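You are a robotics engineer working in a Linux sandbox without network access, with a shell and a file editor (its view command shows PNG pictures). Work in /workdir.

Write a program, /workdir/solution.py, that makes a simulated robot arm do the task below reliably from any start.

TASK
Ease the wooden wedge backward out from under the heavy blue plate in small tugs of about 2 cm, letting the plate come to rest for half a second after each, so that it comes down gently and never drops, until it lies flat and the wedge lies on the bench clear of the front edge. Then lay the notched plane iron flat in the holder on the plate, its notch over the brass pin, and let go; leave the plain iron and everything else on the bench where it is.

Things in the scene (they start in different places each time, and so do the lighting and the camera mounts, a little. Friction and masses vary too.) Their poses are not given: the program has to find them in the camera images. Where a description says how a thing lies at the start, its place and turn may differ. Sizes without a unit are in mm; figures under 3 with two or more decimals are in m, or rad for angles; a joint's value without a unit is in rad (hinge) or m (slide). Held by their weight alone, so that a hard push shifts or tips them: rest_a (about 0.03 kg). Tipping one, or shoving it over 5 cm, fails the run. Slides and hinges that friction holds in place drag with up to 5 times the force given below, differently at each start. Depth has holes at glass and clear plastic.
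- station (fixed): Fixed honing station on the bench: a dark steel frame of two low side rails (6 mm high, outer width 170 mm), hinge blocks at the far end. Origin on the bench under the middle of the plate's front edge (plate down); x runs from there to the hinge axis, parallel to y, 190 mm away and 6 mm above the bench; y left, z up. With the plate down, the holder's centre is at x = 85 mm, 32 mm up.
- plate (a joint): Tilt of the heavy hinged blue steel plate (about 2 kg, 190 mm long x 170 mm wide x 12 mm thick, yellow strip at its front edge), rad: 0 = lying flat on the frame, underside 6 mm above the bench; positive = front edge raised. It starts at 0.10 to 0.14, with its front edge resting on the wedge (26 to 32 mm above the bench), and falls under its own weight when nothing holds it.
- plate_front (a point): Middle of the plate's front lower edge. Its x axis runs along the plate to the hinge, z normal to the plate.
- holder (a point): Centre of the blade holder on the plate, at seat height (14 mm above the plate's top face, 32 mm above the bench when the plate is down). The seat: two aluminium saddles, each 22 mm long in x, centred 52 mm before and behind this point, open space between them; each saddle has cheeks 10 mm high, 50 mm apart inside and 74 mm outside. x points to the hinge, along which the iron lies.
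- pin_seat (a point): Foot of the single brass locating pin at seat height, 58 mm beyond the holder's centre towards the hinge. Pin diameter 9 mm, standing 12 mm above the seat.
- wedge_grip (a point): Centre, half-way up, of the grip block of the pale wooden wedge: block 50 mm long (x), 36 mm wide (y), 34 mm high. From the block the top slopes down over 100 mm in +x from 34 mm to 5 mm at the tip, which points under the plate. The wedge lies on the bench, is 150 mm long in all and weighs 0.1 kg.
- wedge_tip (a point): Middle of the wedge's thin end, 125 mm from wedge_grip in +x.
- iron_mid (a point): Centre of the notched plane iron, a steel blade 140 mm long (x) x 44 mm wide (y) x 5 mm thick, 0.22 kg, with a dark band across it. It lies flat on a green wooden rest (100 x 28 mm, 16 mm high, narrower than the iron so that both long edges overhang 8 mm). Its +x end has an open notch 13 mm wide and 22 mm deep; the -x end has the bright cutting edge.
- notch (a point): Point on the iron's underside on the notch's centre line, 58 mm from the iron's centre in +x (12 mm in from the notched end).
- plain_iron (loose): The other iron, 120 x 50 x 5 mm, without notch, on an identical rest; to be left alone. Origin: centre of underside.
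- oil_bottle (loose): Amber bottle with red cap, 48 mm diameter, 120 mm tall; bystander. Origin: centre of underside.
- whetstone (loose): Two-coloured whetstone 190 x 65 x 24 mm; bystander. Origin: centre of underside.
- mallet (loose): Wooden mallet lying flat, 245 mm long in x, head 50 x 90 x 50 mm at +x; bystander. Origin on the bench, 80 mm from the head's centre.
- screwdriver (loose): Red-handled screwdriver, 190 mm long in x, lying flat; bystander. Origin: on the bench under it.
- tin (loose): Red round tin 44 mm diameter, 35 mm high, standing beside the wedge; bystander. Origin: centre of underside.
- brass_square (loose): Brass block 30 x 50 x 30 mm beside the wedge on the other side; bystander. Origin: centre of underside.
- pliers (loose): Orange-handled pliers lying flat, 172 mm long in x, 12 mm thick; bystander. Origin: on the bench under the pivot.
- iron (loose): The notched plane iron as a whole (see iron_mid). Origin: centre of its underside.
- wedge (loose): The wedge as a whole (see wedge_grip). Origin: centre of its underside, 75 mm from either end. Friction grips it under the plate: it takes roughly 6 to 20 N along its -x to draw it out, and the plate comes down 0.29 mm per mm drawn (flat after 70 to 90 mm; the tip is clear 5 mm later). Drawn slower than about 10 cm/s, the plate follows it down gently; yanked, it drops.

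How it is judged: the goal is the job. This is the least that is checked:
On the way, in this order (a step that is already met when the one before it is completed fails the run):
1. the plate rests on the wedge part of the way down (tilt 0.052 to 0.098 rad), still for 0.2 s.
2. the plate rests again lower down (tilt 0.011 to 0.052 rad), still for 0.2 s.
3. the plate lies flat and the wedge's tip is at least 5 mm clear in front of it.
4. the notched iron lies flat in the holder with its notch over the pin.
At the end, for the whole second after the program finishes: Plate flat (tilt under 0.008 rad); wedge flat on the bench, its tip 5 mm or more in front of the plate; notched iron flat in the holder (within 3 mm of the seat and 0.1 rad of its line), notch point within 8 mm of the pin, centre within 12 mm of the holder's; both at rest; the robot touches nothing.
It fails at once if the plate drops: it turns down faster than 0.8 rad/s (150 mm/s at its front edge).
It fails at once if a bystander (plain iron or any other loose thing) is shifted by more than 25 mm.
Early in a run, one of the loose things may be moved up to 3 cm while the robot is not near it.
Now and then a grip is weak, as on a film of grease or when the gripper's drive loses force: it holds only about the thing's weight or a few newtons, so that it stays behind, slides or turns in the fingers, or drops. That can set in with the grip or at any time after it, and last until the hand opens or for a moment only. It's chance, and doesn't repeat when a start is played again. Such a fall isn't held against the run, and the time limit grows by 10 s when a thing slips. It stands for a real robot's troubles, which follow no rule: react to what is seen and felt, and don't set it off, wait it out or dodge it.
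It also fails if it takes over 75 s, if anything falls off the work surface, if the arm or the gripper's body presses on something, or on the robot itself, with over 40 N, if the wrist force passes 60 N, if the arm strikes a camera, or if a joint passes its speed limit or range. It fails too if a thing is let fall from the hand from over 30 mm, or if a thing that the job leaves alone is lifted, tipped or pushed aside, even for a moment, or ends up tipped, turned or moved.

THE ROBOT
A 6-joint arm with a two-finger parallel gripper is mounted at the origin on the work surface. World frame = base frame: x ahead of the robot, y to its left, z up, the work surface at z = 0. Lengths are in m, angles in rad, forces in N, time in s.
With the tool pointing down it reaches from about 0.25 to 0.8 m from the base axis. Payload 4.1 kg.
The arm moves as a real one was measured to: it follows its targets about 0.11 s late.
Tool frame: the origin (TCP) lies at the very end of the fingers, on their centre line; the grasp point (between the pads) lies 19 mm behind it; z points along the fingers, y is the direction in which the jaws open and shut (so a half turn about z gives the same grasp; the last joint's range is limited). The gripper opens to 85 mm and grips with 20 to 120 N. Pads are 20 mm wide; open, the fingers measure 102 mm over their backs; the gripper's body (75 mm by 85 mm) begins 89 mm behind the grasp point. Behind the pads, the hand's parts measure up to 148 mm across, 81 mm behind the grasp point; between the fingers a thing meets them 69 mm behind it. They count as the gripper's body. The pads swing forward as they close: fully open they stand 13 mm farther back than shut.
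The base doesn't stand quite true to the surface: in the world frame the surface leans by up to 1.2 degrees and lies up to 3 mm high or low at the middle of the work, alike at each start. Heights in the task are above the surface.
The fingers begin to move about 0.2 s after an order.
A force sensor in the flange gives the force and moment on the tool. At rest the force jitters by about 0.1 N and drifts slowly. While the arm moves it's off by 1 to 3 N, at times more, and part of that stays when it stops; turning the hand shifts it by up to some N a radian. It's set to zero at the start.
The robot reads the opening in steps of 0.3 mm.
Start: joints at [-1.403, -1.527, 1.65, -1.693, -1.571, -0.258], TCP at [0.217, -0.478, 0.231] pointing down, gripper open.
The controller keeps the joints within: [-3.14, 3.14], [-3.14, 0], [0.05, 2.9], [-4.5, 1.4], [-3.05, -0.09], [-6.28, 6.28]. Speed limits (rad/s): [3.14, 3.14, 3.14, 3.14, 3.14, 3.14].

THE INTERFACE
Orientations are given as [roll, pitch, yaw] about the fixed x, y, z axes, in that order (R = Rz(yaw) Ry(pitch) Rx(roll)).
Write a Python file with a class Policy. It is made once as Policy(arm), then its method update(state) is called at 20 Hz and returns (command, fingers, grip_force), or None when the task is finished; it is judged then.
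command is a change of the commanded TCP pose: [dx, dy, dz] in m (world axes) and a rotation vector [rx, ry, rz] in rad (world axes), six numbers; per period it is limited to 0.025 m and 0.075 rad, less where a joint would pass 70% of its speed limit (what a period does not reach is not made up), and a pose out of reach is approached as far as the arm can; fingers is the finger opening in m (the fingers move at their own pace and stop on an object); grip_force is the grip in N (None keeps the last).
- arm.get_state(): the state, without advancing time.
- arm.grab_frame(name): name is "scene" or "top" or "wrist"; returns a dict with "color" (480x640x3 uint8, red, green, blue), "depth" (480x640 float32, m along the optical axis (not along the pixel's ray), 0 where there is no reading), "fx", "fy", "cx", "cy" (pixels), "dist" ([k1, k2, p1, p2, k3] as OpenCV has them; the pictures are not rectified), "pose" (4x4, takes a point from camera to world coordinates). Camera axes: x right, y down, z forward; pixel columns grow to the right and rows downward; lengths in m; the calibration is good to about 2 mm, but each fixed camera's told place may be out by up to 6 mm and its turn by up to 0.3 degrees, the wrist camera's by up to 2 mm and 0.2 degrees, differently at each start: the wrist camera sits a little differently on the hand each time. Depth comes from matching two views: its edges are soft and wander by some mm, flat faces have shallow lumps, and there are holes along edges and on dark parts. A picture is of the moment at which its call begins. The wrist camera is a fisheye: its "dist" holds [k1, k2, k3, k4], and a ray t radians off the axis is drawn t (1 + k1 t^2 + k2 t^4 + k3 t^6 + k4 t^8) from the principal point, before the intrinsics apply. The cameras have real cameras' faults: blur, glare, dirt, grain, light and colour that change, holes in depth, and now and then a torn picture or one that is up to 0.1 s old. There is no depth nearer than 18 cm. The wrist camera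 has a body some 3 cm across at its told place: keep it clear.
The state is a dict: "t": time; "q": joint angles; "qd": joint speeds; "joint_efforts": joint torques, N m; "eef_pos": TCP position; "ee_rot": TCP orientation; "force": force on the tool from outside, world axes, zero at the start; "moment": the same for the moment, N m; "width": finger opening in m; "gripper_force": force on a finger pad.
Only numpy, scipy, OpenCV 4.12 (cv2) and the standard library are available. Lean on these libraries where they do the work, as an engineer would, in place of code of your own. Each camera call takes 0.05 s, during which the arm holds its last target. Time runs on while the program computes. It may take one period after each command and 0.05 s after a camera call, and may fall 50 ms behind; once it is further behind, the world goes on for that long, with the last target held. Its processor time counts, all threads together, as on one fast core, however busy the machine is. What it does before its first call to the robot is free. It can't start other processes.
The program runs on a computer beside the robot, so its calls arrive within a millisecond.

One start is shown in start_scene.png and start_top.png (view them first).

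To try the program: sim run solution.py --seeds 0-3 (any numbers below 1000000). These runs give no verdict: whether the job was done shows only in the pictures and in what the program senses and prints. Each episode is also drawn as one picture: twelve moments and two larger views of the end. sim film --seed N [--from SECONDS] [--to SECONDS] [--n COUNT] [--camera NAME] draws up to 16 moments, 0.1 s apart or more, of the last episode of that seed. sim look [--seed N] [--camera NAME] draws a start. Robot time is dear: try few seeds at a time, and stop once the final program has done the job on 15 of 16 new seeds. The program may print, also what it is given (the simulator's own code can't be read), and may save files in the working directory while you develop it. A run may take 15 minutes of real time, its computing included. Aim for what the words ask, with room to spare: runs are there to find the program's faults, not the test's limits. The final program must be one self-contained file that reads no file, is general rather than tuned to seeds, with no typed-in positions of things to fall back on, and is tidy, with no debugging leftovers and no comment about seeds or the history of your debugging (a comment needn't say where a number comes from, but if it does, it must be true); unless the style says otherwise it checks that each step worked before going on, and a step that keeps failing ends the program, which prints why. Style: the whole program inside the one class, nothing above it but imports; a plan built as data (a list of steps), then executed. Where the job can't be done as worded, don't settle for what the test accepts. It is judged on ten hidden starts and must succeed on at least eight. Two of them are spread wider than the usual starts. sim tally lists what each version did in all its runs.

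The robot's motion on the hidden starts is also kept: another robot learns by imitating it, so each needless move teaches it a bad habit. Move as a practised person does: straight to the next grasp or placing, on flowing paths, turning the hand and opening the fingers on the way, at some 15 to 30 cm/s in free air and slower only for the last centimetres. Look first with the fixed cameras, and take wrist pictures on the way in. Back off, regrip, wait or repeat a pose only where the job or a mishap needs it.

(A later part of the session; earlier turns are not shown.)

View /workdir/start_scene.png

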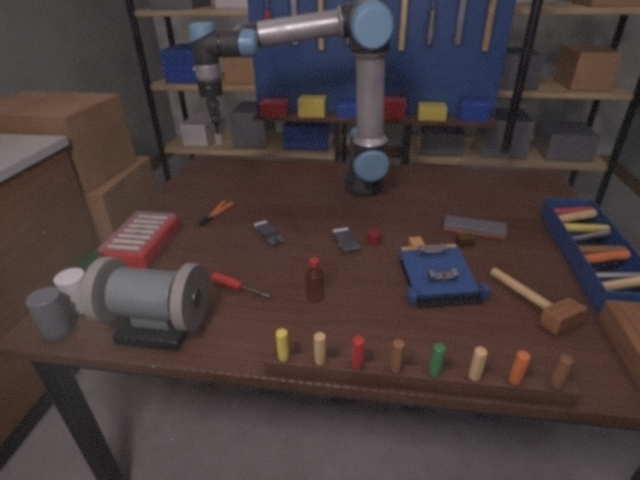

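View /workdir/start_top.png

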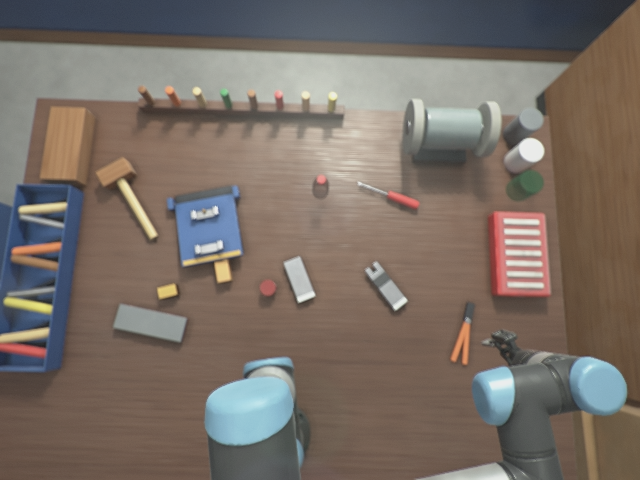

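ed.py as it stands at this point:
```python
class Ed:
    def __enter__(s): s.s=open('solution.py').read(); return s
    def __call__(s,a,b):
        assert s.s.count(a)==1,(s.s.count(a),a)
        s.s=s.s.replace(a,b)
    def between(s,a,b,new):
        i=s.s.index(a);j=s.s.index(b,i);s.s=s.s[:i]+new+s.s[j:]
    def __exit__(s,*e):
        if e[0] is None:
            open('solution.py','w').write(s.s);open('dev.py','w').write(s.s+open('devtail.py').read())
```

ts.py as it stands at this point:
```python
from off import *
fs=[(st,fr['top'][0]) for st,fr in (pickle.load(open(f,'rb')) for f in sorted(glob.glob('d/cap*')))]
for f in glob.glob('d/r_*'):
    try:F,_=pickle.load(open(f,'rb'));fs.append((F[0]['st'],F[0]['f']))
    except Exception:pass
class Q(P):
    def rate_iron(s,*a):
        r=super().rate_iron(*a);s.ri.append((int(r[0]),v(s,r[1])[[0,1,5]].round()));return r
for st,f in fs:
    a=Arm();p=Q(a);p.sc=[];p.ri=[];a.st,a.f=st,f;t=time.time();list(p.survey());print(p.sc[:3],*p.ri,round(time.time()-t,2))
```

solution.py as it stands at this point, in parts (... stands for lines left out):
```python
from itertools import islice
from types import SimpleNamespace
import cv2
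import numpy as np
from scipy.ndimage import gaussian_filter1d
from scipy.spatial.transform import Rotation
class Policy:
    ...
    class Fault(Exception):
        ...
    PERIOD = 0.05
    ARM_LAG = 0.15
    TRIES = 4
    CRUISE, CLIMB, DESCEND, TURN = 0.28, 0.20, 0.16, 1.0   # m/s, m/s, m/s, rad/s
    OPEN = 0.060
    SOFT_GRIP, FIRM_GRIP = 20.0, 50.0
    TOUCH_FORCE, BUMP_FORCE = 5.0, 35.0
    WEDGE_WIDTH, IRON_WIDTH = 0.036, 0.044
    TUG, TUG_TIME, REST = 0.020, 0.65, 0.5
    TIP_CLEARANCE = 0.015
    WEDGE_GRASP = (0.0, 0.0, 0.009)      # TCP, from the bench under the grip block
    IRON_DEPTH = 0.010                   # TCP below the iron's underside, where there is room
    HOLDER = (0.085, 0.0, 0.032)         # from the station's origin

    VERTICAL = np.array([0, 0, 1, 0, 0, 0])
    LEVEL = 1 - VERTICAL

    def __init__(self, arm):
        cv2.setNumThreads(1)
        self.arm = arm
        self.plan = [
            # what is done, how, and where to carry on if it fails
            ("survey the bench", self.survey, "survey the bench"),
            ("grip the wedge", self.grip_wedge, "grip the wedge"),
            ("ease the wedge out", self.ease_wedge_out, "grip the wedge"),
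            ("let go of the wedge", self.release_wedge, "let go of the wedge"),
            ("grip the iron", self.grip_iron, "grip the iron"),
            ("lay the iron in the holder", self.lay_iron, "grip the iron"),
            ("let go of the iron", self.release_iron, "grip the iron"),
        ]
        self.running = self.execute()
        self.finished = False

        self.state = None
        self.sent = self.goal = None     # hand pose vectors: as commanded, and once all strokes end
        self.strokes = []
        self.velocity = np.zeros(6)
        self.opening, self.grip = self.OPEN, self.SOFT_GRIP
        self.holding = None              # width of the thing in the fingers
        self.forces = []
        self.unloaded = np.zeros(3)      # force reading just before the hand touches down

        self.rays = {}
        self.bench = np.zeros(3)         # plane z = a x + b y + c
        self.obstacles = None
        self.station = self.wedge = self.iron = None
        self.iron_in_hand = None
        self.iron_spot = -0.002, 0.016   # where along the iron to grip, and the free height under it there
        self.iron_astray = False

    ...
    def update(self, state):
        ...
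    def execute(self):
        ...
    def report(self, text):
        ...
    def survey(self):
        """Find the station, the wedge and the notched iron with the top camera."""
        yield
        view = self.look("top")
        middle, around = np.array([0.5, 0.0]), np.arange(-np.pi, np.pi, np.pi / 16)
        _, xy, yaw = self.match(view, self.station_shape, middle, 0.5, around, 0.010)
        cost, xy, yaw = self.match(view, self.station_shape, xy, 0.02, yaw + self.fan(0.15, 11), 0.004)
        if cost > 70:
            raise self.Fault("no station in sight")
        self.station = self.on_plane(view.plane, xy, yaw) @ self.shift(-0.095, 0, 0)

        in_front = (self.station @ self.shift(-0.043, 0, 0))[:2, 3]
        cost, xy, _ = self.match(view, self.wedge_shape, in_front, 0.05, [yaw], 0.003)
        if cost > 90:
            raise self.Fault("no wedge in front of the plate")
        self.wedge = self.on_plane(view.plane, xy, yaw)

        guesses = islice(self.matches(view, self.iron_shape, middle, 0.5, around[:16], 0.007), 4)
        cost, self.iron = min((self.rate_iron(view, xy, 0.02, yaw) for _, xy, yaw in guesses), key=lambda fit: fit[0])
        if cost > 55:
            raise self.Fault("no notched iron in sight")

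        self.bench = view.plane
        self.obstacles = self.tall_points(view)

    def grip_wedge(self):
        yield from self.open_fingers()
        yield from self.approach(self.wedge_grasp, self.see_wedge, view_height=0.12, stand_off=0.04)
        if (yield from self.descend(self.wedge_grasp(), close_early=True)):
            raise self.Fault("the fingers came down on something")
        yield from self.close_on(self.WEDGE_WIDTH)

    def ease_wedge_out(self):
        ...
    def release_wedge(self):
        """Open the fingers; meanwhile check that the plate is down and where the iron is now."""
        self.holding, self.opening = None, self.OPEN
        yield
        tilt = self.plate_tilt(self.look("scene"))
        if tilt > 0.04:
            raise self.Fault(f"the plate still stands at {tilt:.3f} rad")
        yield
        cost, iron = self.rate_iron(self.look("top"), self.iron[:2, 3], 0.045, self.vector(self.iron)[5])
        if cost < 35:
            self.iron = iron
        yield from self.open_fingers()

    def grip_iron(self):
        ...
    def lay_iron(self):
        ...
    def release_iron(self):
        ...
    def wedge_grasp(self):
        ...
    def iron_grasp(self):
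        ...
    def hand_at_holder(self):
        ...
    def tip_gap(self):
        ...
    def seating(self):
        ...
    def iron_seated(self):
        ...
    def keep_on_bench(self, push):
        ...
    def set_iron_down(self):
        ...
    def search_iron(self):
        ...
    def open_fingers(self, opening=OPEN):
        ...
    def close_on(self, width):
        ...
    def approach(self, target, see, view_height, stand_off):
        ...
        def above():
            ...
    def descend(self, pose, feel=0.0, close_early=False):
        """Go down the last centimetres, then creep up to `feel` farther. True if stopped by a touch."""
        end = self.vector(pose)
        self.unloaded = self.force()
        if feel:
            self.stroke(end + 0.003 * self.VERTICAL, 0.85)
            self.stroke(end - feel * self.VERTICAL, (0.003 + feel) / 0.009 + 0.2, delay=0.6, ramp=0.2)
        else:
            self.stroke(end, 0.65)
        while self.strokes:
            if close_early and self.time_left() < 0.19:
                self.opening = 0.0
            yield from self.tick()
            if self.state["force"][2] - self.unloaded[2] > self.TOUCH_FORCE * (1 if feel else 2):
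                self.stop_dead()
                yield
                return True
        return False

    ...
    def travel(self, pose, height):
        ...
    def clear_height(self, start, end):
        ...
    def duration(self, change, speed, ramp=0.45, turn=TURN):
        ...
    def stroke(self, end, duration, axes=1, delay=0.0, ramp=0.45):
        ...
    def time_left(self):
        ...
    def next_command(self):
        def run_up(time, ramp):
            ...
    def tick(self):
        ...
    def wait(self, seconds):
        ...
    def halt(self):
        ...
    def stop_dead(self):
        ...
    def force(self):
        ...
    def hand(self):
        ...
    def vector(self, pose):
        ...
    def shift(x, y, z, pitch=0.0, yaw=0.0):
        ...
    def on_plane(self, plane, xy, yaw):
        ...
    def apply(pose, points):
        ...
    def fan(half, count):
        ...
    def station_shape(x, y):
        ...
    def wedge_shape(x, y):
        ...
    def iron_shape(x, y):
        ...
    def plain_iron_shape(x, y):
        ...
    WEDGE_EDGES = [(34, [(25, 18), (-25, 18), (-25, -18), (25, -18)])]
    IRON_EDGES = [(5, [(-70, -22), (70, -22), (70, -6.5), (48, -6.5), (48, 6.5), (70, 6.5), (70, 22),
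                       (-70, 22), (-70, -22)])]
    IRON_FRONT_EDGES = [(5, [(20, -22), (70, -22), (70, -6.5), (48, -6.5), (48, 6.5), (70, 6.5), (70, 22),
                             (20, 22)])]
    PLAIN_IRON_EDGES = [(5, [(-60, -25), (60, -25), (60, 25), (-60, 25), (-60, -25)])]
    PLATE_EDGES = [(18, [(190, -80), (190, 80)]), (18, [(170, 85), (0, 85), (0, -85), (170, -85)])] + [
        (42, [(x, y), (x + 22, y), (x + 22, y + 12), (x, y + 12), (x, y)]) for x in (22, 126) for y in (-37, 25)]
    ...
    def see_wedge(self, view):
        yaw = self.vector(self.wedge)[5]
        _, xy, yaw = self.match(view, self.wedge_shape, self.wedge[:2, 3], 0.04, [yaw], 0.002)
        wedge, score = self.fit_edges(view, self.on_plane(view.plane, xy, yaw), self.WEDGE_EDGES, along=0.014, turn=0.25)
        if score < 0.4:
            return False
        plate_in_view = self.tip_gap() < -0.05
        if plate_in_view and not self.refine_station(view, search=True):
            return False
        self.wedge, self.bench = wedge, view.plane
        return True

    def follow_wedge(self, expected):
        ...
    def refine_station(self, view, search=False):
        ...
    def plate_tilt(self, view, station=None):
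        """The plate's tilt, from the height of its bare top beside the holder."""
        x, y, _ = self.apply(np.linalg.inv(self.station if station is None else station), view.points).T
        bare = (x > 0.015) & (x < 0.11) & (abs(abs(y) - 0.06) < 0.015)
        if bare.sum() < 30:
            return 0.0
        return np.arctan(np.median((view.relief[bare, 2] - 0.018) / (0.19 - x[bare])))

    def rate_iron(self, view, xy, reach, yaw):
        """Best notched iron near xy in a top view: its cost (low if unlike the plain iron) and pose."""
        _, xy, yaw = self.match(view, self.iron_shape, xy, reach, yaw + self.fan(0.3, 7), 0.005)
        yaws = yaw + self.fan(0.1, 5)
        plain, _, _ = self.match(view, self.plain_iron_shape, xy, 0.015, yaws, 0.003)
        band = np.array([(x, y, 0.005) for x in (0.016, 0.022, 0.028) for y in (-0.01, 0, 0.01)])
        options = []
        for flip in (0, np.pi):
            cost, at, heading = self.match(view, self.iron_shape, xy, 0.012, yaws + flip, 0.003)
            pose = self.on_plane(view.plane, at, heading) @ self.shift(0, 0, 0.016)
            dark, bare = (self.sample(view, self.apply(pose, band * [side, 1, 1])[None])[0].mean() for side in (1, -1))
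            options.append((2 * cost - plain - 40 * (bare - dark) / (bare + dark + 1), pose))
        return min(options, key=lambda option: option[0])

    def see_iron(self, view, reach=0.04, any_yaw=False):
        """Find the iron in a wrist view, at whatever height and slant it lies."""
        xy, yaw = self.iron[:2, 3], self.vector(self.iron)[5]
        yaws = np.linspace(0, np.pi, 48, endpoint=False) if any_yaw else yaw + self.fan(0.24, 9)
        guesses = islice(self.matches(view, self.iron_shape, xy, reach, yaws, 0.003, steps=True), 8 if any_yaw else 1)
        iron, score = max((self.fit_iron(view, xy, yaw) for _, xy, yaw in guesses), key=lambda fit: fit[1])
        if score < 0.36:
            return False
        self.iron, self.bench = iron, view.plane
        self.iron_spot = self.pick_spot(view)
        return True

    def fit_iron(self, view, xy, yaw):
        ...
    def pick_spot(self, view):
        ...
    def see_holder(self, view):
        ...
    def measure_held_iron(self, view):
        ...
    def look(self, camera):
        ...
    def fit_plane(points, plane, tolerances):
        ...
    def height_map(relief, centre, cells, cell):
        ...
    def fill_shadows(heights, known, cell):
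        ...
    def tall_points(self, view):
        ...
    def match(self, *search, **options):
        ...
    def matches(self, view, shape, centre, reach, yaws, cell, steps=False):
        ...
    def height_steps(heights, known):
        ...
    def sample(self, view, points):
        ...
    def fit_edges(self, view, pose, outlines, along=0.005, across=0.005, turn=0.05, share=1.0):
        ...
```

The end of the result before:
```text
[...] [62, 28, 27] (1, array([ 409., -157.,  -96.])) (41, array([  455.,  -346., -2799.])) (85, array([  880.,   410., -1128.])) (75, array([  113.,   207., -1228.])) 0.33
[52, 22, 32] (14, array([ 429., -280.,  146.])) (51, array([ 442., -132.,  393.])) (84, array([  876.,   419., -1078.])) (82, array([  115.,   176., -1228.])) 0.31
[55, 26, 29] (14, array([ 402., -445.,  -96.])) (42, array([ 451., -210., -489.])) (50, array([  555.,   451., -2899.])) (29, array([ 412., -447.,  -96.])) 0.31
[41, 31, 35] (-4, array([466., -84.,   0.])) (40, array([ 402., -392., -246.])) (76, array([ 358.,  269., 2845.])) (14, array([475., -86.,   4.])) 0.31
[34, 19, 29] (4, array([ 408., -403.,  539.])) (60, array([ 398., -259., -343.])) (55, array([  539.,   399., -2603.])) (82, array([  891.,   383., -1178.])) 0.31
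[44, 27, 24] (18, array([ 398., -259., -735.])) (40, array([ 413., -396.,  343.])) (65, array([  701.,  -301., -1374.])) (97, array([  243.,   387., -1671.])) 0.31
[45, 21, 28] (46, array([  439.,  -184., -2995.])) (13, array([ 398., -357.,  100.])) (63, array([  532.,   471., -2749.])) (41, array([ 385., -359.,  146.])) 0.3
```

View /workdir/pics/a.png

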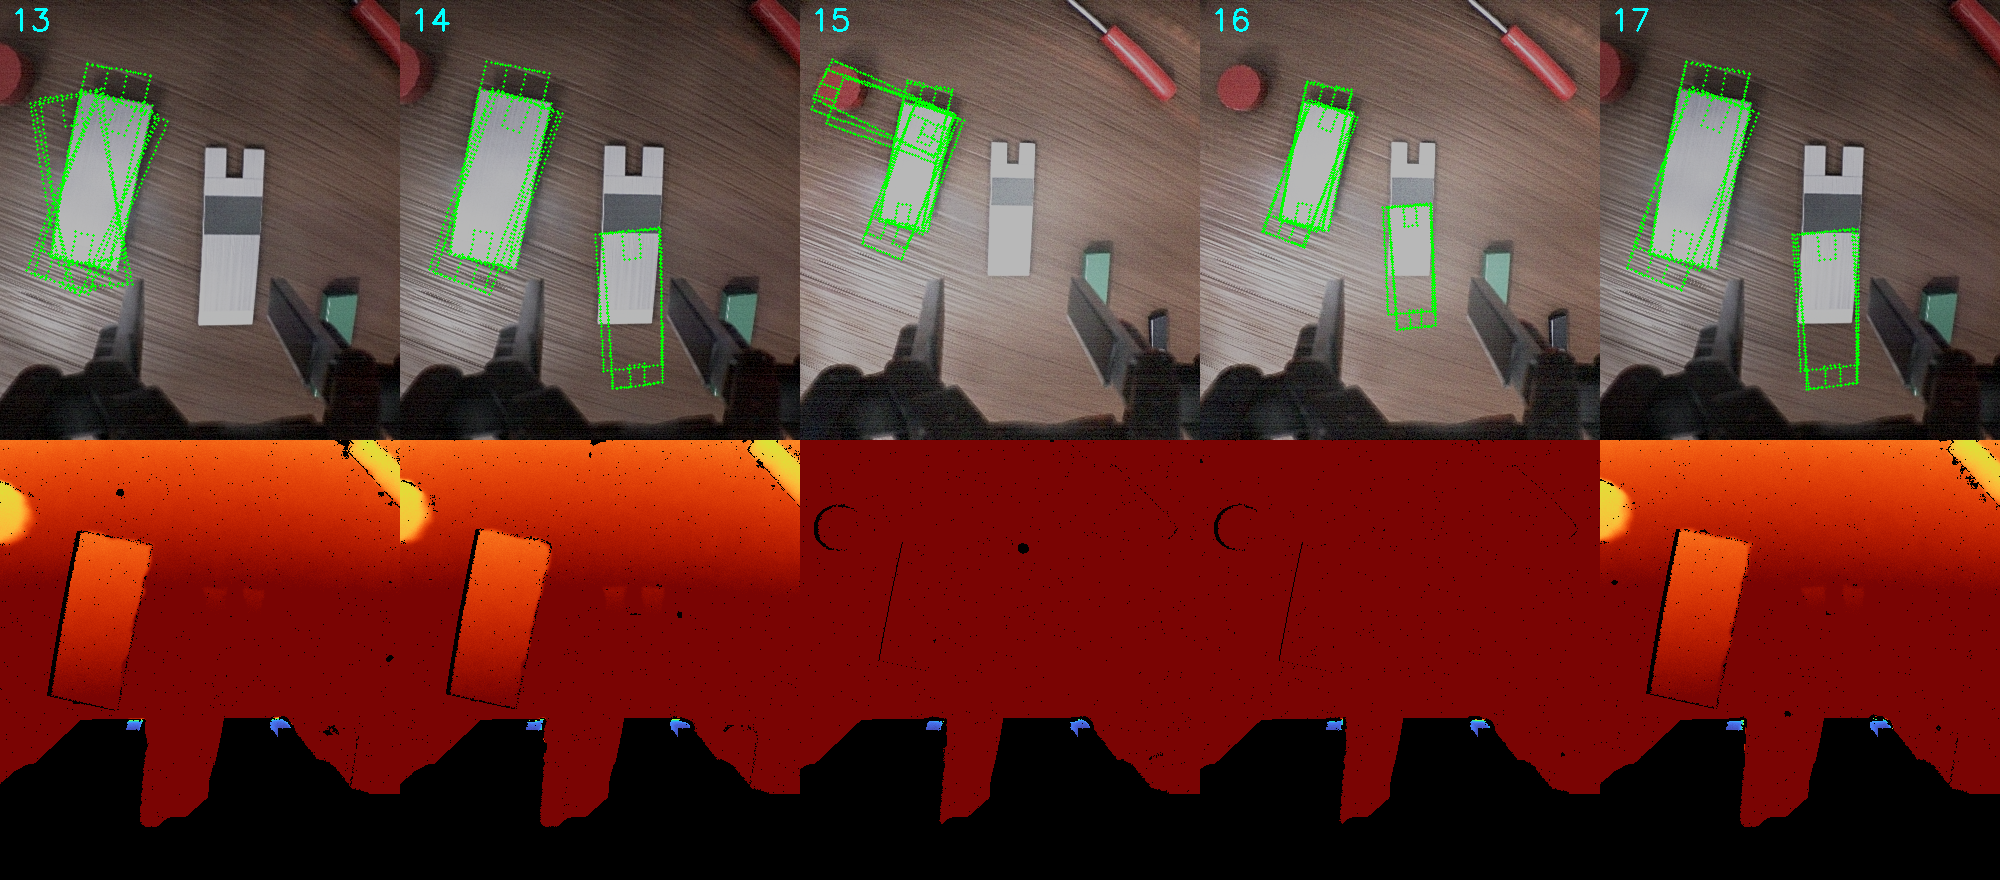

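```bash
cd /workdir; python3 - <<'E'
from ed import Ed
with Ed() as r:
    r.between("        guesses = islice(self.matches(view, self.iron_shape, xy, reach, yaws, 0.003","            return False\n        self.iron, self.bench",'''        fits = []
        for _, xy, yaw in islice(self.matches(view, self.iron_shape, xy, reach, yaws, 0.003, steps=True),
                                 8 if any_yaw else 2):
            fits.append(self.fit_iron(view, xy, yaw))
            if fits[-1][1] > 0.55:
                break
        iron, score = max(fits, key=lambda fit: fit[1])
        if score < 0.38:
''')
    r.between("        guesses = islice(self.matches(view, self.iron_shape, middle","        self.bench = view.plane\n        self.obstacles",'''        cost, self.iron = self.spot_iron(view, middle, 0.5)
        self.iron_certain = cost < self.CLEAR_MATCH
''')
    r.between('        cost, iron = self.rate_iron(self.look("top")','        yield from self.open_fingers()\n\n    def grip_iron','''        cost, iron = self.spot_iron(self.look("top"), self.iron[:2, 3], 0.045 if self.iron_certain else 0.5)
        if cost < self.CLEAR_MATCH:
            self.iron = iron
''')
    r("    def rate_iron(",'''    def spot_iron(self, view, centre, reach):
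        """Cost and pose of what looks most like the notched iron in a top view."""
        guesses = self.matches(view, self.iron_shape, centre, reach, np.arange(0, np.pi, np.pi / 16), 0.007)
        return min((self.rate_iron(view, xy, yaw) for _, xy, yaw in islice(guesses, 5 if reach > 0.1 else 1)),
                   key=lambda fit: fit[0])

    def rate_iron(''')
    r("def rate_iron(self, view, xy, reach, yaw):","def rate_iron(self, view, xy, yaw):")
    r("self.iron_shape, xy, reach, yaw + self.fan(0.3, 7), 0.005)","self.iron_shape, xy, 0.02, yaw + self.fan(0.2, 5), 0.005)")
    r("        self.iron_astray = False\n","        self.iron_certain = False        # the first top view showed it clearly\n        self.iron_astray = False         # a try at it has failed, so it may lie anywhere\n")
    r("    VERTICAL =","    CLEAR_MATCH = 32                     # top-view cost below which it is surely the notched iron\n\n    VERTICAL =")
E
python3 ts.py | cut -c1-200; (cat dev.py hookA.py; echo "WS=(0,0);IS=(.9,1.1);IO=.052") > tA.py; (cat dev.py hookA.py; echo "WS=(0,0);IS=(.5,1.5);IO=.0436") > tB.py; sim run tA.py --seeds 6; sim run tB.py --seeds 10;  cat solution.py
```

```text
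[44, 26, 31] (0, array([ 398., -251., -932.])) (55, array([ 500., -387.,  296.])) (76, array([ 100.,  189., 1913.])) (73, array([  891.,   386., -1178.])) (23, array([ 394., -242., -932.])) 0.41
[52, 26, 37] (10, array([ 402., -448.,  -50.])) (55, array([ 451., -209., -539.])) (28, array([ 392., -446.,  -46.])) (79, array([  893.,   380., -1178.])) (78, array([ 117.,  181., 1963.])) 0.32
[54, 26, 25] (41, array([ 448., -182.,  146.])) (10, array([ 395., -359.,  146.])) (74, array([ 709., -270., 1378.])) (86, array([  892.,   384., -1178.])) (22, array([ 405., -358.,  146.])) 0.33
[56, 24, 29] (40, array([  456.,  -346., -2799.])) (6, array([ 409., -157., -100.])) (84, array([  876.,   418., -1128.])) (78, array([  111.,   212., -1178.])) (85, array([  864.,   442., -1078.])) 0
[44, 26, 36] (6, array([ 418., -119.,  393.])) (54, array([ 505., -378., -150.])) (59, array([  637.,  -292., -1867.])) (82, array([  879.,   413., -1128.])) (86, array([  828.,   507., -1032.])) 0.31
[47, 24, 32] (7, array([ 427., -283.,  146.])) (45, array([ 439., -131.,  443.])) (99, array([  329.,   324., -1471.])) (85, array([  876.,   418., -1128.])) (84, array([ 106.,  197., 1963.])) 0.31
[48, 24, 33] (12, array([ 374., -369.,  393.])) (48, array([ 446., -133.,  100.])) (27, array([ 384., -363.,  393.])) (56, array([ 638., -291., 1428.])) (85, array([ 896.,  369., 1963.])) 0.31
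[41, 26, 39] (12, array([ 418., -119.,  343.])) (60, array([ 505., -375.,   -0.])) (63, array([  637.,  -285., -1913.])) (83, array([  876.,   421., -1128.])) (83, array([  114.,   198., -1228.])) 0.3
[52, 33, 32] (51, array([ 500., -389.,  296.])) (2, array([ 398., -251., -882.])) (76, array([ 729., -320., 1278.])) (80, array([  897.,   371., -1178.])) (83, array([ 103.,  179., 1913.])) 0.32
[62, 28, 27] (44, array([  453.,  -346., -2749.])) (1, array([ 411., -157.,  -96.])) (85, array([  880.,   410., -1128.])) (75, array([  113.,   207., -1228.])) (85, array([  941.,  -242., -1817.])) 0
[52, 22, 32] (12, array([ 430., -280.,  146.])) (50, array([ 439., -133.,  443.])) (82, array([ 176.,   65., 1767.])) (84, array([  876.,   419., -1078.])) (33, array([ 440., -281.,  146.])) 0.31
[55, 26, 29] (14, array([ 402., -445., -100.])) (43, array([ 451., -209., -493.])) (37, array([ 392., -446.,  -96.])) (77, array([  895.,   379., -1178.])) (84, array([  872.,   429., -1128.])) 0.32
[41, 31, 35] (-3, array([465., -84.,   0.])) (40, array([ 401., -392., -296.])) (78, array([ 358.,  268., 2899.])) (11, array([475., -84.,  -4.])) (78, array([ 114.,  197., 1913.])) 0.32
[34, 19, 29] (5, array([ 404., -406.,  539.])) (60, array([ 394., -257., -343.])) (82, array([  891.,   383., -1178.])) (84, array([ 831.,  501., 2110.])) (86, array([  855.,   460., -1078.])) 0.31
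[44, 27, 24] (43, array([ 412., -396.,  343.])) (14, array([ 395., -257., -735.])) (67, array([  699.,  -297., -1374.])) (97, array([  243.,   387., -1671.])) (85, array([  879.,   413., -1128.])) 0.3
[45, 21, 28] (11, array([ 397., -357.,   96.])) (47, array([  439.,  -185., -2995.])) (86, array([  892.,   384., -1178.])) (65, array([  525.,   468., -2749.])) (71, array([ 715., -271., 1228.])) 0.3
seed 6: ran (27.53 s, 0.33 s of it while the program computed)
  peaks (forces smoothed over 0.04 s; joint_speed as a share of its limit): {'wrist_N': 26.69, 'joint_speed': 0.24}
  printed:
     16.8 s  could not lay the iron in the holder: it slipped out of the fingers
     26.2 s  iron seated: notch -0.9 mm along and -0.2 mm across from the pin, 0.2 mm high, 0.006 rad off
     26.2 s  done
    d/r_9652.pkl
seed 6 drawn, picture: /workdir/pics/film_21_6.png
1 run
seed 10: ran (22.3 s, 0.15 s of it while the program computed)
  peaks (forces smoothed over 0.04 s; joint_speed as a share of its limit): {'wrist_N': 16.51, 'joint_speed': 0.25}
  printed:
     20.9 s  iron seated: notch -0.4 mm along and -0.2 mm across from the pin, 0.2 mm high, 0.000 rad off
     20.9 s  done
    d/r_1335.pkl
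seed 10 drawn, picture: /workdir/pics/film_22_10.png
1 run
from itertools import islice
from types import SimpleNamespace

import cv2
import numpy as np
from scipy.ndimage import gaussian_filter1d
from scipy.spatial.transform import Rotation


class Policy:
    """Eases the wedge out from under the plate, then lays the notched iron in the holder.

    Things are found by their shape in depth (top camera first, wrist camera on the way in)
    and then pinned down by their edges. Steps are generators that yield once a period. They
    move the arm by queueing smooth strokes, which overlap and add up to one flowing path.

    Poses are 4x4 matrices in metres; shapes are drawn in mm. The "hand" frame is the tool
    frame turned so that z points up, so it lines up with the frame of the thing it holds.
    """

    class Fault(Exception):
        """A step did not work; the message says why."""

    PERIOD = 0.05
    ARM_LAG = 0.15
    TRIES = 4

    CRUISE, CLIMB, DESCEND, TURN = 0.28, 0.20, 0.16, 1.0   # m/s, m/s, m/s, rad/s
    OPEN = 0.060
    SOFT_GRIP, FIRM_GRIP = 20.0, 50.0
    TOUCH_FORCE, BUMP_FORCE = 5.0, 35.0

    WEDGE_WIDTH, IRON_WIDTH = 0.036, 0.044
    TUG, TUG_TIME, REST = 0.020, 0.65, 0.5
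    TIP_CLEARANCE = 0.015
    WEDGE_GRASP = (0.0, 0.0, 0.009)      # TCP, from the bench under the grip block
    IRON_DEPTH = 0.010                   # TCP below the iron's underside, where there is room
    HOLDER = (0.085, 0.0, 0.032)         # from the station's origin

    CLEAR_MATCH = 32                     # top-view cost below which it is surely the notched iron

    VERTICAL = np.array([0, 0, 1, 0, 0, 0])
    LEVEL = 1 - VERTICAL

    def __init__(self, arm):
        cv2.setNumThreads(1)
        self.arm = arm
        self.plan = [
            # what is done, how, and where to carry on if it fails
            ("survey the bench", self.survey, "survey the bench"),
            ("grip the wedge", self.grip_wedge, "grip the wedge"),
            ("ease the wedge out", self.ease_wedge_out, "grip the wedge"),
            ("let go of the wedge", self.release_wedge, "let go of the wedge"),
            ("grip the iron", self.grip_iron, "grip the iron"),
            ("lay the iron in the holder", self.lay_iron, "grip the iron"),
            ("let go of the iron", self.release_iron, "grip the iron"),
        ]
        self.running = self.execute()
        self.finished = False

        self.state = None
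        self.sent = self.goal = None     # hand pose vectors: as commanded, and once all strokes end
        self.strokes = []
        self.velocity = np.zeros(6)
        self.opening, self.grip = self.OPEN, self.SOFT_GRIP
        self.holding = None              # width of the thing in the fingers
        self.forces = []
        self.unloaded = np.zeros(3)      # force reading just before the hand touches down

        self.rays = {}
        self.bench = np.zeros(3)         # plane z = a x + b y + c
        self.obstacles = None
        self.station = self.wedge = self.iron = None
        self.iron_in_hand = None
        self.iron_spot = -0.002, 0.016   # where along the iron to grip, and the free height under it there
        self.iron_certain = False        # the first top view showed it clearly
        self.iron_astray = False         # a try at it has failed, so it may lie anywhere

    # ------------------------------------------------------------------ running the plan

    def update(self, state):
        self.state = state
        self.forces = self.forces[-3:] + [np.array(state["force"])]
        if self.sent is None:
            self.sent = self.vector(self.hand())
            self.goal = self.sent.copy()
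        try:
            next(self.running)
        except StopIteration:
            return None
        return self.next_command(), self.opening, self.grip

    def execute(self):
        names = [name for name, _, _ in self.plan]
        failures = dict.fromkeys(names, 0)
        index = 0
        while index < len(self.plan) and not self.finished:
            name, step, fallback = self.plan[index]
            try:
                yield from step()
                index += 1
            except self.Fault as fault:
                failures[name] += 1
                self.report(f"could not {name}: {fault}")
                yield from self.halt()
                if failures[name] == self.TRIES:
                    self.report(f"giving up: '{name}' failed {self.TRIES} times")
                    return
                index = names.index(fallback)
        self.report("done")

    def report(self, text):
        print(f"{self.state['t']:5.1f} s  {text}")

    # ------------------------------------------------------------------ the steps

    def survey(self):
        """Find the station, the wedge and the notched iron with the top camera."""
        yield
        view = self.look("top")
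        middle, around = np.array([0.5, 0.0]), np.arange(-np.pi, np.pi, np.pi / 16)
        _, xy, yaw = self.match(view, self.station_shape, middle, 0.5, around, 0.010)
        cost, xy, yaw = self.match(view, self.station_shape, xy, 0.02, yaw + self.fan(0.15, 11), 0.004)
        if cost > 70:
            raise self.Fault("no station in sight")
        self.station = self.on_plane(view.plane, xy, yaw) @ self.shift(-0.095, 0, 0)

        in_front = (self.station @ self.shift(-0.043, 0, 0))[:2, 3]
        cost, xy, _ = self.match(view, self.wedge_shape, in_front, 0.05, [yaw], 0.003)
        if cost > 90:
            raise self.Fault("no wedge in front of the plate")
        self.wedge = self.on_plane(view.plane, xy, yaw)

        cost, self.iron = self.spot_iron(view, middle, 0.5)
        self.iron_certain = cost < self.CLEAR_MATCH
        self.bench = view.plane
        self.obstacles = self.tall_points(view)

    def grip_wedge(self):
        yield from self.open_fingers()
        yield from self.approach(self.wedge_grasp, self.see_wedge, view_height=0.12, stand_off=0.04)
        if (yield from self.descend(self.wedge_grasp(), close_early=True)):
            raise self.Fault("the fingers came down on something")
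        yield from self.close_on(self.WEDGE_WIDTH)

    def ease_wedge_out(self):
        """Tug and rest until the tip is clear, checking in each rest that the wedge came along."""
        unloaded = self.unloaded
        in_hand = np.linalg.inv(self.hand()) @ self.wedge
        for _ in range(12):
            remaining = self.TIP_CLEARANCE - self.tip_gap()
            if remaining < 0.005:
                return
            length = remaining / max(1, np.ceil(remaining / self.TUG - 0.3))
            length = min(length, 1.1 * self.TUG)
            self.stroke(self.goal - np.r_[self.wedge[:3, 0] * length, 0, 0, 0], self.TUG_TIME)
            while self.strokes:
                self.keep_on_bench(self.state["force"][2] - unloaded[2])
                yield from self.tick()
            yield from self.wait(self.ARM_LAG + 0.05)
            rested = self.state["t"] + self.REST
            self.follow_wedge(self.hand() @ in_hand)
            while self.state["t"] < rested - self.ARM_LAG / 2:
                yield from self.tick()
            in_hand = np.linalg.inv(self.hand()) @ self.wedge
            if in_hand[0, 3] > 0.006 and self.tip_gap() < self.TIP_CLEARANCE - 0.005:
                self.report(f"the wedge slipped {in_hand[0, 3] * 1000:.0f} mm; taking a new grip")
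                yield from self.open_fingers(self.WEDGE_WIDTH + 0.012)
                self.stroke(self.vector(self.wedge_grasp()), 0.45, self.LEVEL)
                yield from self.wait(0.45)
                unloaded = self.force()
                yield from self.close_on(self.WEDGE_WIDTH)
                in_hand = np.linalg.inv(self.hand()) @ self.wedge
        raise self.Fault("the wedge does not come out")

    def release_wedge(self):
        """Open the fingers; meanwhile check that the plate is down and where the iron is now."""
        self.holding, self.opening = None, self.OPEN
        yield
        tilt = self.plate_tilt(self.look("scene"))
        if tilt > 0.04:
            raise self.Fault(f"the plate still stands at {tilt:.3f} rad")
        yield
        cost, iron = self.spot_iron(self.look("top"), self.iron[:2, 3], 0.045 if self.iron_certain else 0.5)
        if cost < self.CLEAR_MATCH:
            self.iron = iron
        yield from self.open_fingers()

    def grip_iron(self):
        if self.holding:
            yield from self.set_iron_down()
        yield from self.open_fingers()
        if self.iron_astray:
            yield from self.search_iron()
            if self.iron_seated():
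                self.finished = True
                return
        self.iron_astray = True
        yield from self.approach(self.iron_grasp, self.see_iron, view_height=0.10, stand_off=0.03)
        if self.iron_spot[1] > 0.009:
            if (yield from self.descend(self.iron_grasp(), close_early=True)):
                raise self.Fault("the fingers came down on something")
        else:
            # Little room under the iron: feel for what it lies on, then allow for the pads' swing.
            yield from self.descend(self.iron_grasp() @ self.shift(0, 0, -0.003), feel=0.009)
            self.stroke(self.goal + 0.004 * self.VERTICAL, 0.2)
        yield from self.close_on(self.IRON_WIDTH)
        along, _, up = (np.linalg.inv(self.hand()) @ self.iron)[:3, 3]
        self.iron_in_hand = self.shift(along, 0, up)

    def lay_iron(self):
        for _ in range(3):
            yield from self.approach(self.hand_at_holder, self.see_holder, view_height=0.062, stand_off=0.026)
            seat = self.hand_at_holder()
            touched = yield from self.descend(seat, feel=0.008)
            height = self.hand()[2, 3] - seat[2, 3]
            if touched and height < 0.005:
                return
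            self.report(f"the iron did not seat (stopped at {height * 1000:+.0f} mm); looking again")
        raise self.Fault("the iron does not go in")

    def release_iron(self):
        """Let go, draw the hand back and check on the way how the iron lies."""
        self.iron = self.hand() @ self.iron_in_hand
        yield from self.open_fingers()
        self.stroke(self.goal + 0.08 * self.VERTICAL, 0.8)
        yield from self.wait(0.8)
        for _ in range(3):
            view = self.look("wrist")
            self.refine_station(view)
            if self.see_iron(view, 0.012) and self.iron_seated():
                along, across, height, angle = self.seating()
                self.report(f"iron seated: notch {along * 1000:.1f} mm along and {across * 1000:.1f} mm across "
                            f"from the pin, {height * 1000:.1f} mm high, {angle:.3f} rad off")
                return
            yield
        raise self.Fault("the iron is not flat in the holder")

    # ------------------------------------------------------------------ parts of steps

    def wedge_grasp(self):
        return self.wedge @ self.shift(*self.WEDGE_GRASP)

    def iron_grasp(self):
        along, room = self.iron_spot
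< truncated lines 279-620 >
...r flip in (0, np.pi):
            cost, at, heading = self.match(view, self.iron_shape, xy, 0.012, yaws + flip, 0.003)
            pose = self.on_plane(view.plane, at, heading) @ self.shift(0, 0, 0.016)
            dark, bare = (self.sample(view, self.apply(pose, band * [side, 1, 1])[None])[0].mean() for side in (1, -1))
            options.append((2 * cost - plain - 40 * (bare - dark) / (bare + dark + 1), pose))
        return min(options, key=lambda option: option[0])

    def see_iron(self, view, reach=0.04, any_yaw=False):
        """Find the iron in a wrist view, at whatever height and slant it lies."""
        xy, yaw = self.iron[:2, 3], self.vector(self.iron)[5]
        yaws = np.linspace(0, np.pi, 48, endpoint=False) if any_yaw else yaw + self.fan(0.24, 9)
        fits = []
        for _, xy, yaw in islice(self.matches(view, self.iron_shape, xy, reach, yaws, 0.003, steps=True),
                                 8 if any_yaw else 2):
            fits.append(self.fit_iron(view, xy, yaw))
            if fits[-1][1] > 0.55:
                break
        iron, score = max(fits, key=lambda fit: fit[1])
        if score < 0.38:
            return False
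        self.iron, self.bench = iron, view.plane
        self.iron_spot = self.pick_spot(view)
        return True

    def fit_iron(self, view, xy, yaw):
        """Fit the iron's top face and then its outline, either way round; returns pose and score."""
        x, y, _ = self.apply(np.linalg.inv(self.shift(*xy, 0, yaw=yaw)), view.points).T
        face = view.points[(abs(x) < 0.044) & (abs(y) < 0.016)]
        if len(face) < 100:
            return None, 0.0
        top = self.fit_plane(face, np.array([0, 0, np.median(face[:, 2])]), (0.03, 0.008, 0.003, 0.002))
        if np.linalg.norm((top - view.plane)[:2]) < 0.035:
            top = view.plane + [0, 0, (top - view.plane) @ [*xy, 1]]
        poses = [self.on_plane(top, xy, yaw + flip) @ self.shift(0, 0, -0.005) for flip in (0, np.pi)]
        fits = [self.fit_edges(view, pose, self.IRON_EDGES, along=0.013) for pose in poses]
        iron, score = max(fits, key=lambda fit: fit[1])
        _, as_plain_iron = self.fit_edges(view, iron, self.PLAIN_IRON_EDGES, along=0.013, turn=0.02)
        return iron, score if score > as_plain_iron else 0.0

    def pick_spot(self, view):
        """The spot nearest the iron's centre of mass with room for the fingers, and that room."""
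        below_fingers = view.points[view.points[:, 2] < view.hand[2, 3] - 0.008]
        x, y, z = self.apply(np.linalg.inv(self.iron), below_fingers).T
        beside = (abs(abs(y) - 0.034) < 0.006) & (abs(x) < 0.04)
        x, z = x[beside], z[beside]
        spots = [(along, -np.percentile(z[abs(x - along) < 0.014], 90))
                 for along in (-0.002, 0.010, -0.014, 0.022, -0.022) if (abs(x - along) < 0.014).sum() > 20]
        return max(spots, default=self.iron_spot,
                   key=lambda spot: min(spot[1], self.IRON_DEPTH + 0.002) - 0.15 * abs(spot[0] + 0.002))

    def see_holder(self, view):
        """Measure the iron in the hand and the holder in one picture, so that camera errors cancel."""
        self.measure_held_iron(view)
        return self.refine_station(view)

    def measure_held_iron(self, view):
        """Update how the iron lies in the fingers: it may have slid down or turned between the pads."""
        points = self.apply(np.linalg.inv(view.hand), view.points)
        points = points[(abs(points[:, 1]) < 0.014) & (np.hypot(points[:, 0], points[:, 2] - 0.012) < 0.055)]
        slants, levels = self.fan(1.2, 49), np.arange(-0.004, 0.03, 0.002)
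        votes = np.array([np.histogram(points @ [np.sin(slant), 0, np.cos(slant)], levels)[0] for slant in slants])
        if votes.max() > 100:
            row, column = np.unravel_index(votes.argmax(), votes.shape)
            face = points[abs(points @ [np.sin(slants[row]), 0, np.cos(slants[row])] - levels[column] - 0.001) < 0.003]
            slope, level = np.polyfit(face[:, 0], face[:, 2], 1)
            slant = -np.arctan(slope)
            if abs(slant) > 0.6:
                raise self.Fault(f"the iron has turned {slant:.1f} rad in the fingers")
            along = self.iron_in_hand[0, 3]
            self.iron_in_hand = self.shift(along, 0, level + slope * along - 0.005 / np.cos(slant),
                                           pitch=slant if abs(slant) > 0.025 else 0.0)
        held, score = self.fit_edges(view, view.hand @ self.iron_in_hand, self.IRON_FRONT_EDGES, along=0.01, turn=0.02)
        if score > 0.25:
            self.iron_in_hand = np.linalg.inv(view.hand) @ held

    # ------------------------------------------------------------------ image tools

    def look(self, camera):
        """Take a picture; adds its world points, the bench plane and the heights above that."""
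        self.state = self.arm.get_state()
        frame = self.arm.grab_frame(camera)
        view = SimpleNamespace(hand=self.hand(), fisheye=camera == "wrist", pose=np.array(frame["pose"]),
                               colour=frame["color"], depth=frame["depth"], dist=np.array(frame["dist"], float),
                               lens=np.array([[frame["fx"], 0, frame["cx"]], [0, frame["fy"], frame["cy"]], [0, 0, 1]]))
        stride = 1 if camera == "top" else 2
        if camera not in self.rays:
            rows, columns = np.mgrid[:view.depth.shape[0]:stride, :view.depth.shape[1]:stride]
            pixels = np.dstack([columns, rows]).reshape(-1, 1, 2).astype(np.float32)
            rays = (cv2.fisheye if view.fisheye else cv2).undistortPoints(pixels, view.lens, view.dist)
            self.rays[camera] = cv2.convertPointsToHomogeneous(rays)[:, 0]
        depth = view.depth[::stride, ::stride].ravel()
        points = self.apply(view.pose.astype(np.float32), self.rays[camera] * depth[:, None])
        x, y, z = points.T
        view.points = points[(depth > 0) & (z > -0.05) & (z < (0.3 if view.fisheye else 0.16)) & (x > 0.1) & (x * x + y * y < 0.95 ** 2)]
        low = view.points[::7][view.points[::7, 2] < 0.04]
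        if len(low) < 200:
            raise self.Fault(f"the {camera} camera does not see the bench")
        level = np.percentile(low[:, 2] - low[:, :2] @ self.bench[:2], 30)
        view.plane = self.fit_plane(low, np.r_[self.bench[:2], level], (0.010, 0.006, 0.004, 0.003, 0.003))
        view.relief = view.points.copy()
        view.relief[:, 2] -= view.points[:, :2] @ view.plane[:2] + view.plane[2]
        return view

    @staticmethod
    def fit_plane(points, plane, tolerances):
        basis = np.c_[points[:, :2], np.ones(len(points))]
        for tolerance in tolerances:
            near = abs(basis @ plane - points[:, 2]) < tolerance
            if near.sum() > 10:
                plane = np.linalg.lstsq(basis[near], points[near, 2], rcond=None)[0]
        return plane

    @staticmethod
    def height_map(relief, centre, cells, cell):
        """Mean height (mm) in a square grid reaching `cells` from its centre, and which cells are known."""
        size = 2 * cells + 1
        near = relief[(abs(relief[:, 0] - centre[0]) < cells * cell) & (abs(relief[:, 1] - centre[1]) < cells * cell)]
        index = (np.round((near[:, :2] - centre) / cell).astype(int) + cells) @ [size, 1]
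        count = np.bincount(index, minlength=size * size).reshape(size, size)
        total = np.bincount(index, near[:, 2] * 1000, size * size).reshape(size, size)
        return (total / np.maximum(count, 1)).astype(np.float32), count > 0

    @staticmethod
    def fill_shadows(heights, known, cell):
        """Fill specks from their neighbours, and the shadows beside edges from the lower side."""
        heights = np.where(known, heights, np.float32(999))
        filled, covered = heights, known
        for size in (3, 2 * round(0.012 / cell) + 1):
            patch = np.ones((size, size), np.uint8)
            gaps = (cv2.morphologyEx(known.astype(np.uint8), cv2.MORPH_CLOSE, patch) > 0) & ~covered
            filled, covered = np.where(gaps, cv2.erode(heights, patch), filled), covered | gaps
        return filled, covered

    def tall_points(self, view):
        centre, cells, cell = np.array([0.5, 0.0]), 90, 0.007
        heights, _ = self.height_map(view.relief, centre, cells, cell)
        heights = cv2.morphologyEx(heights, cv2.MORPH_OPEN, np.ones((2, 2), np.uint8))
        tall = heights > 30
        return np.c_[centre + (np.argwhere(tall) - cells) * cell, heights[tall] / 1000]

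    def match(self, *search, **options):
        return next(self.matches(*search, **options))

    def matches(self, view, shape, centre, reach, yaws, cell, steps=False):
        """Slide and turn a shape over the height map; yields cost, place and yaw, best places first.

        The cost is the mean squared difference in height. With `steps` it is the share of the
        shape's steps in height that is missing, whatever it lies on and whatever stands beside it.
        """
        x, y = np.mgrid[-160:161:4, -160:161:4]
        half = int(np.hypot(x, y)[shape(x, y)[1]].max() / 1000 / cell) + 1
        cells = half + int(reach / cell)
        heights, known = self.height_map(view.relief, centre, cells, cell)
        if view.fisheye:
            heights, known = self.fill_shadows(heights, known, cell)
        if steps:
            base, image = 1, self.height_steps(heights, known)
        else:
            base, heights = 100, np.clip(heights, 0, 70)    # an unknown cell costs as much as 10 mm
            image = np.dstack([heights ** 2 - base, heights, np.ones_like(heights)]) * known[..., None]

        x, y = np.mgrid[-half:half + 1, -half:half + 1] * cell * 1000
        costs = []
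        for yaw in yaws:
            model, counts = shape(x * np.cos(yaw) + y * np.sin(yaw), y * np.cos(yaw) - x * np.sin(yaw))
            model = model.astype(np.float32)
            if steps:
                edges = self.height_steps(model, np.ones_like(x))
                flat = (model > 0) & (edges.sum(2) < 0.1)
                kernel = (flat / flat.sum())[..., None] - edges / (edges ** 2).sum()
            else:
                model = cv2.GaussianBlur(model, (0, 0), 0.003 / cell)
                kernel = np.dstack([np.ones_like(x), -2 * model, model ** 2]) * (counts / counts.sum())[..., None]
            costs.append(base + cv2.matchTemplate(image, kernel.astype(np.float32), cv2.TM_CCORR))
        lowest, turns = np.min(costs, axis=0), np.argmin(costs, axis=0)
        while np.isfinite(lowest).any():
            cost, _, (column, row), _ = cv2.minMaxLoc(lowest)
            yield cost, centre + (np.array([row, column]) + half - cells) * cell, yaws[turns[row, column]]
            cv2.circle(lowest, (column, row), round(0.04 / cell), np.inf, -1)

    @staticmethod
    def height_steps(heights, known):
        """Steps of 4 mm and more, all counted alike, in one channel for each way they face."""
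        slope = np.dstack([cv2.Sobel(heights, -1, 1, 0), cv2.Sobel(heights, -1, 0, 1)]) / 4
        slope *= cv2.erode(known.astype(np.uint8), None)[..., None]
        size = np.linalg.norm(slope, axis=2, keepdims=True) + 1e-6
        slope *= np.clip((size - 1.5) / 2.5, 0, 1) / size
        return cv2.GaussianBlur(np.maximum(np.dstack([slope, -slope]), 0), (0, 0), 0.8)

    def sample(self, view, points):
        """For a 2-D array of world points: colour, whether the depth agrees, and whether in the picture."""
        local = self.apply(np.linalg.inv(view.pose), points)
        project = cv2.fisheye.projectPoints if view.fisheye else cv2.projectPoints
        pixels = project(local.reshape(-1, 1, 3), np.zeros(3), np.zeros(3), view.lens, view.dist)[0]
        pixels = pixels.reshape(*points.shape[:2], 2).astype(np.float32)
        colour = cv2.remap(view.colour, pixels, None, cv2.INTER_LINEAR, borderMode=cv2.BORDER_REPLICATE)
        depth = cv2.remap(view.depth, pixels, None, cv2.INTER_NEAREST)
        inside = ((pixels > 0) & (pixels < np.array(view.depth.shape[::-1]) - 1)).all(2)
        return colour.astype(np.float32), abs(depth - local[..., 2]) < 0.003, inside

    def fit_edges(self, view, pose, outlines, along=0.005, across=0.005, turn=0.05, share=1.0):
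        """Slide and turn a pose in its own plane until its edges lie on edges in colour and depth.

        Returns the pose and a score, near 1 if the edges show in both and at least `share`
        of them are in the picture.
        """
        middles, tangents = [], []
        for height, corners in outlines:
            corners = np.array([(x, y, height) for x, y in corners]) / 1000
            for start, end in zip(corners, corners[1:]):
                count = max(1, round(np.linalg.norm(end - start) / 0.011))
                middles += [start + (end - start) * (piece + 0.5) / count for piece in range(count)]
                tangents += [(end - start) / count] * count
        middles, tangents = np.array(middles), np.array(tangents)
        normals = np.cross(tangents, [0, 0, 1]) / np.linalg.norm(tangents, axis=1, keepdims=True)

        pitch = 0.0004
        offsets = np.arange(-max(along, across) - 0.003, max(along, across) + 0.003, pitch)
        points = (middles[:, None, None] + tangents[:, None, None] * self.fan(0.35, 4)[:, None, None]
                  + normals[:, None, None] * offsets[:, None])
        colour, on_face, inside = (
            values.reshape(*points.shape[:3], *values.shape[2:])
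            for values in self.sample(view, self.apply(pose, points.reshape(-1, len(offsets), 3))))
        shown = inside.all((1, 2))
        if shown.mean() < 0.25:
            return pose, 0.0
        contrast = np.linalg.norm(gaussian_filter1d(colour.mean(1), 1.2, axis=1, order=1), axis=2)
        drop = -gaussian_filter1d(on_face.mean(1), 2.0, axis=1, order=1)
        response = (0.5 * contrast / (contrast.max(1, keepdims=True) + 1.5) + 3 * np.maximum(drop, 0))[shown]
        middles, normals = middles[shown], normals[shown]

        centre = middles.mean(0) * [1, 1, 0]
        effect = np.c_[normals[:, :2], np.cross(middles - centre, normals)[:, 2]]
        best, span = np.zeros(3), np.array([along, across, turn])
        step = 0.0007 / np.array([1, 1, max(0.01, abs(effect[:, 2]).max())])
        for _ in range(2):
            axes = [self.fan(half, 2 * int(np.ceil(half / size)) + 1) for half, size in zip(span, step)]
            moves = best + np.stack(np.meshgrid(*axes), -1).reshape(-1, 3)
            columns = ((moves @ effect.T - offsets[0]) / pitch).astype(np.float32)
            rows = np.broadcast_to(np.arange(len(effect), dtype=np.float32), columns.shape)
            scores = cv2.remap(response.astype(np.float32), columns, rows, cv2.INTER_LINEAR).mean(1)
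            best, span, step = moves[scores.argmax()], np.minimum(span, step), step / 5
        fitted = pose @ self.shift(*(centre + [*best[:2], 0]), yaw=best[2]) @ self.shift(*-centre)
        return fitted, scores.max() * min(1, shown.mean() / share)
```

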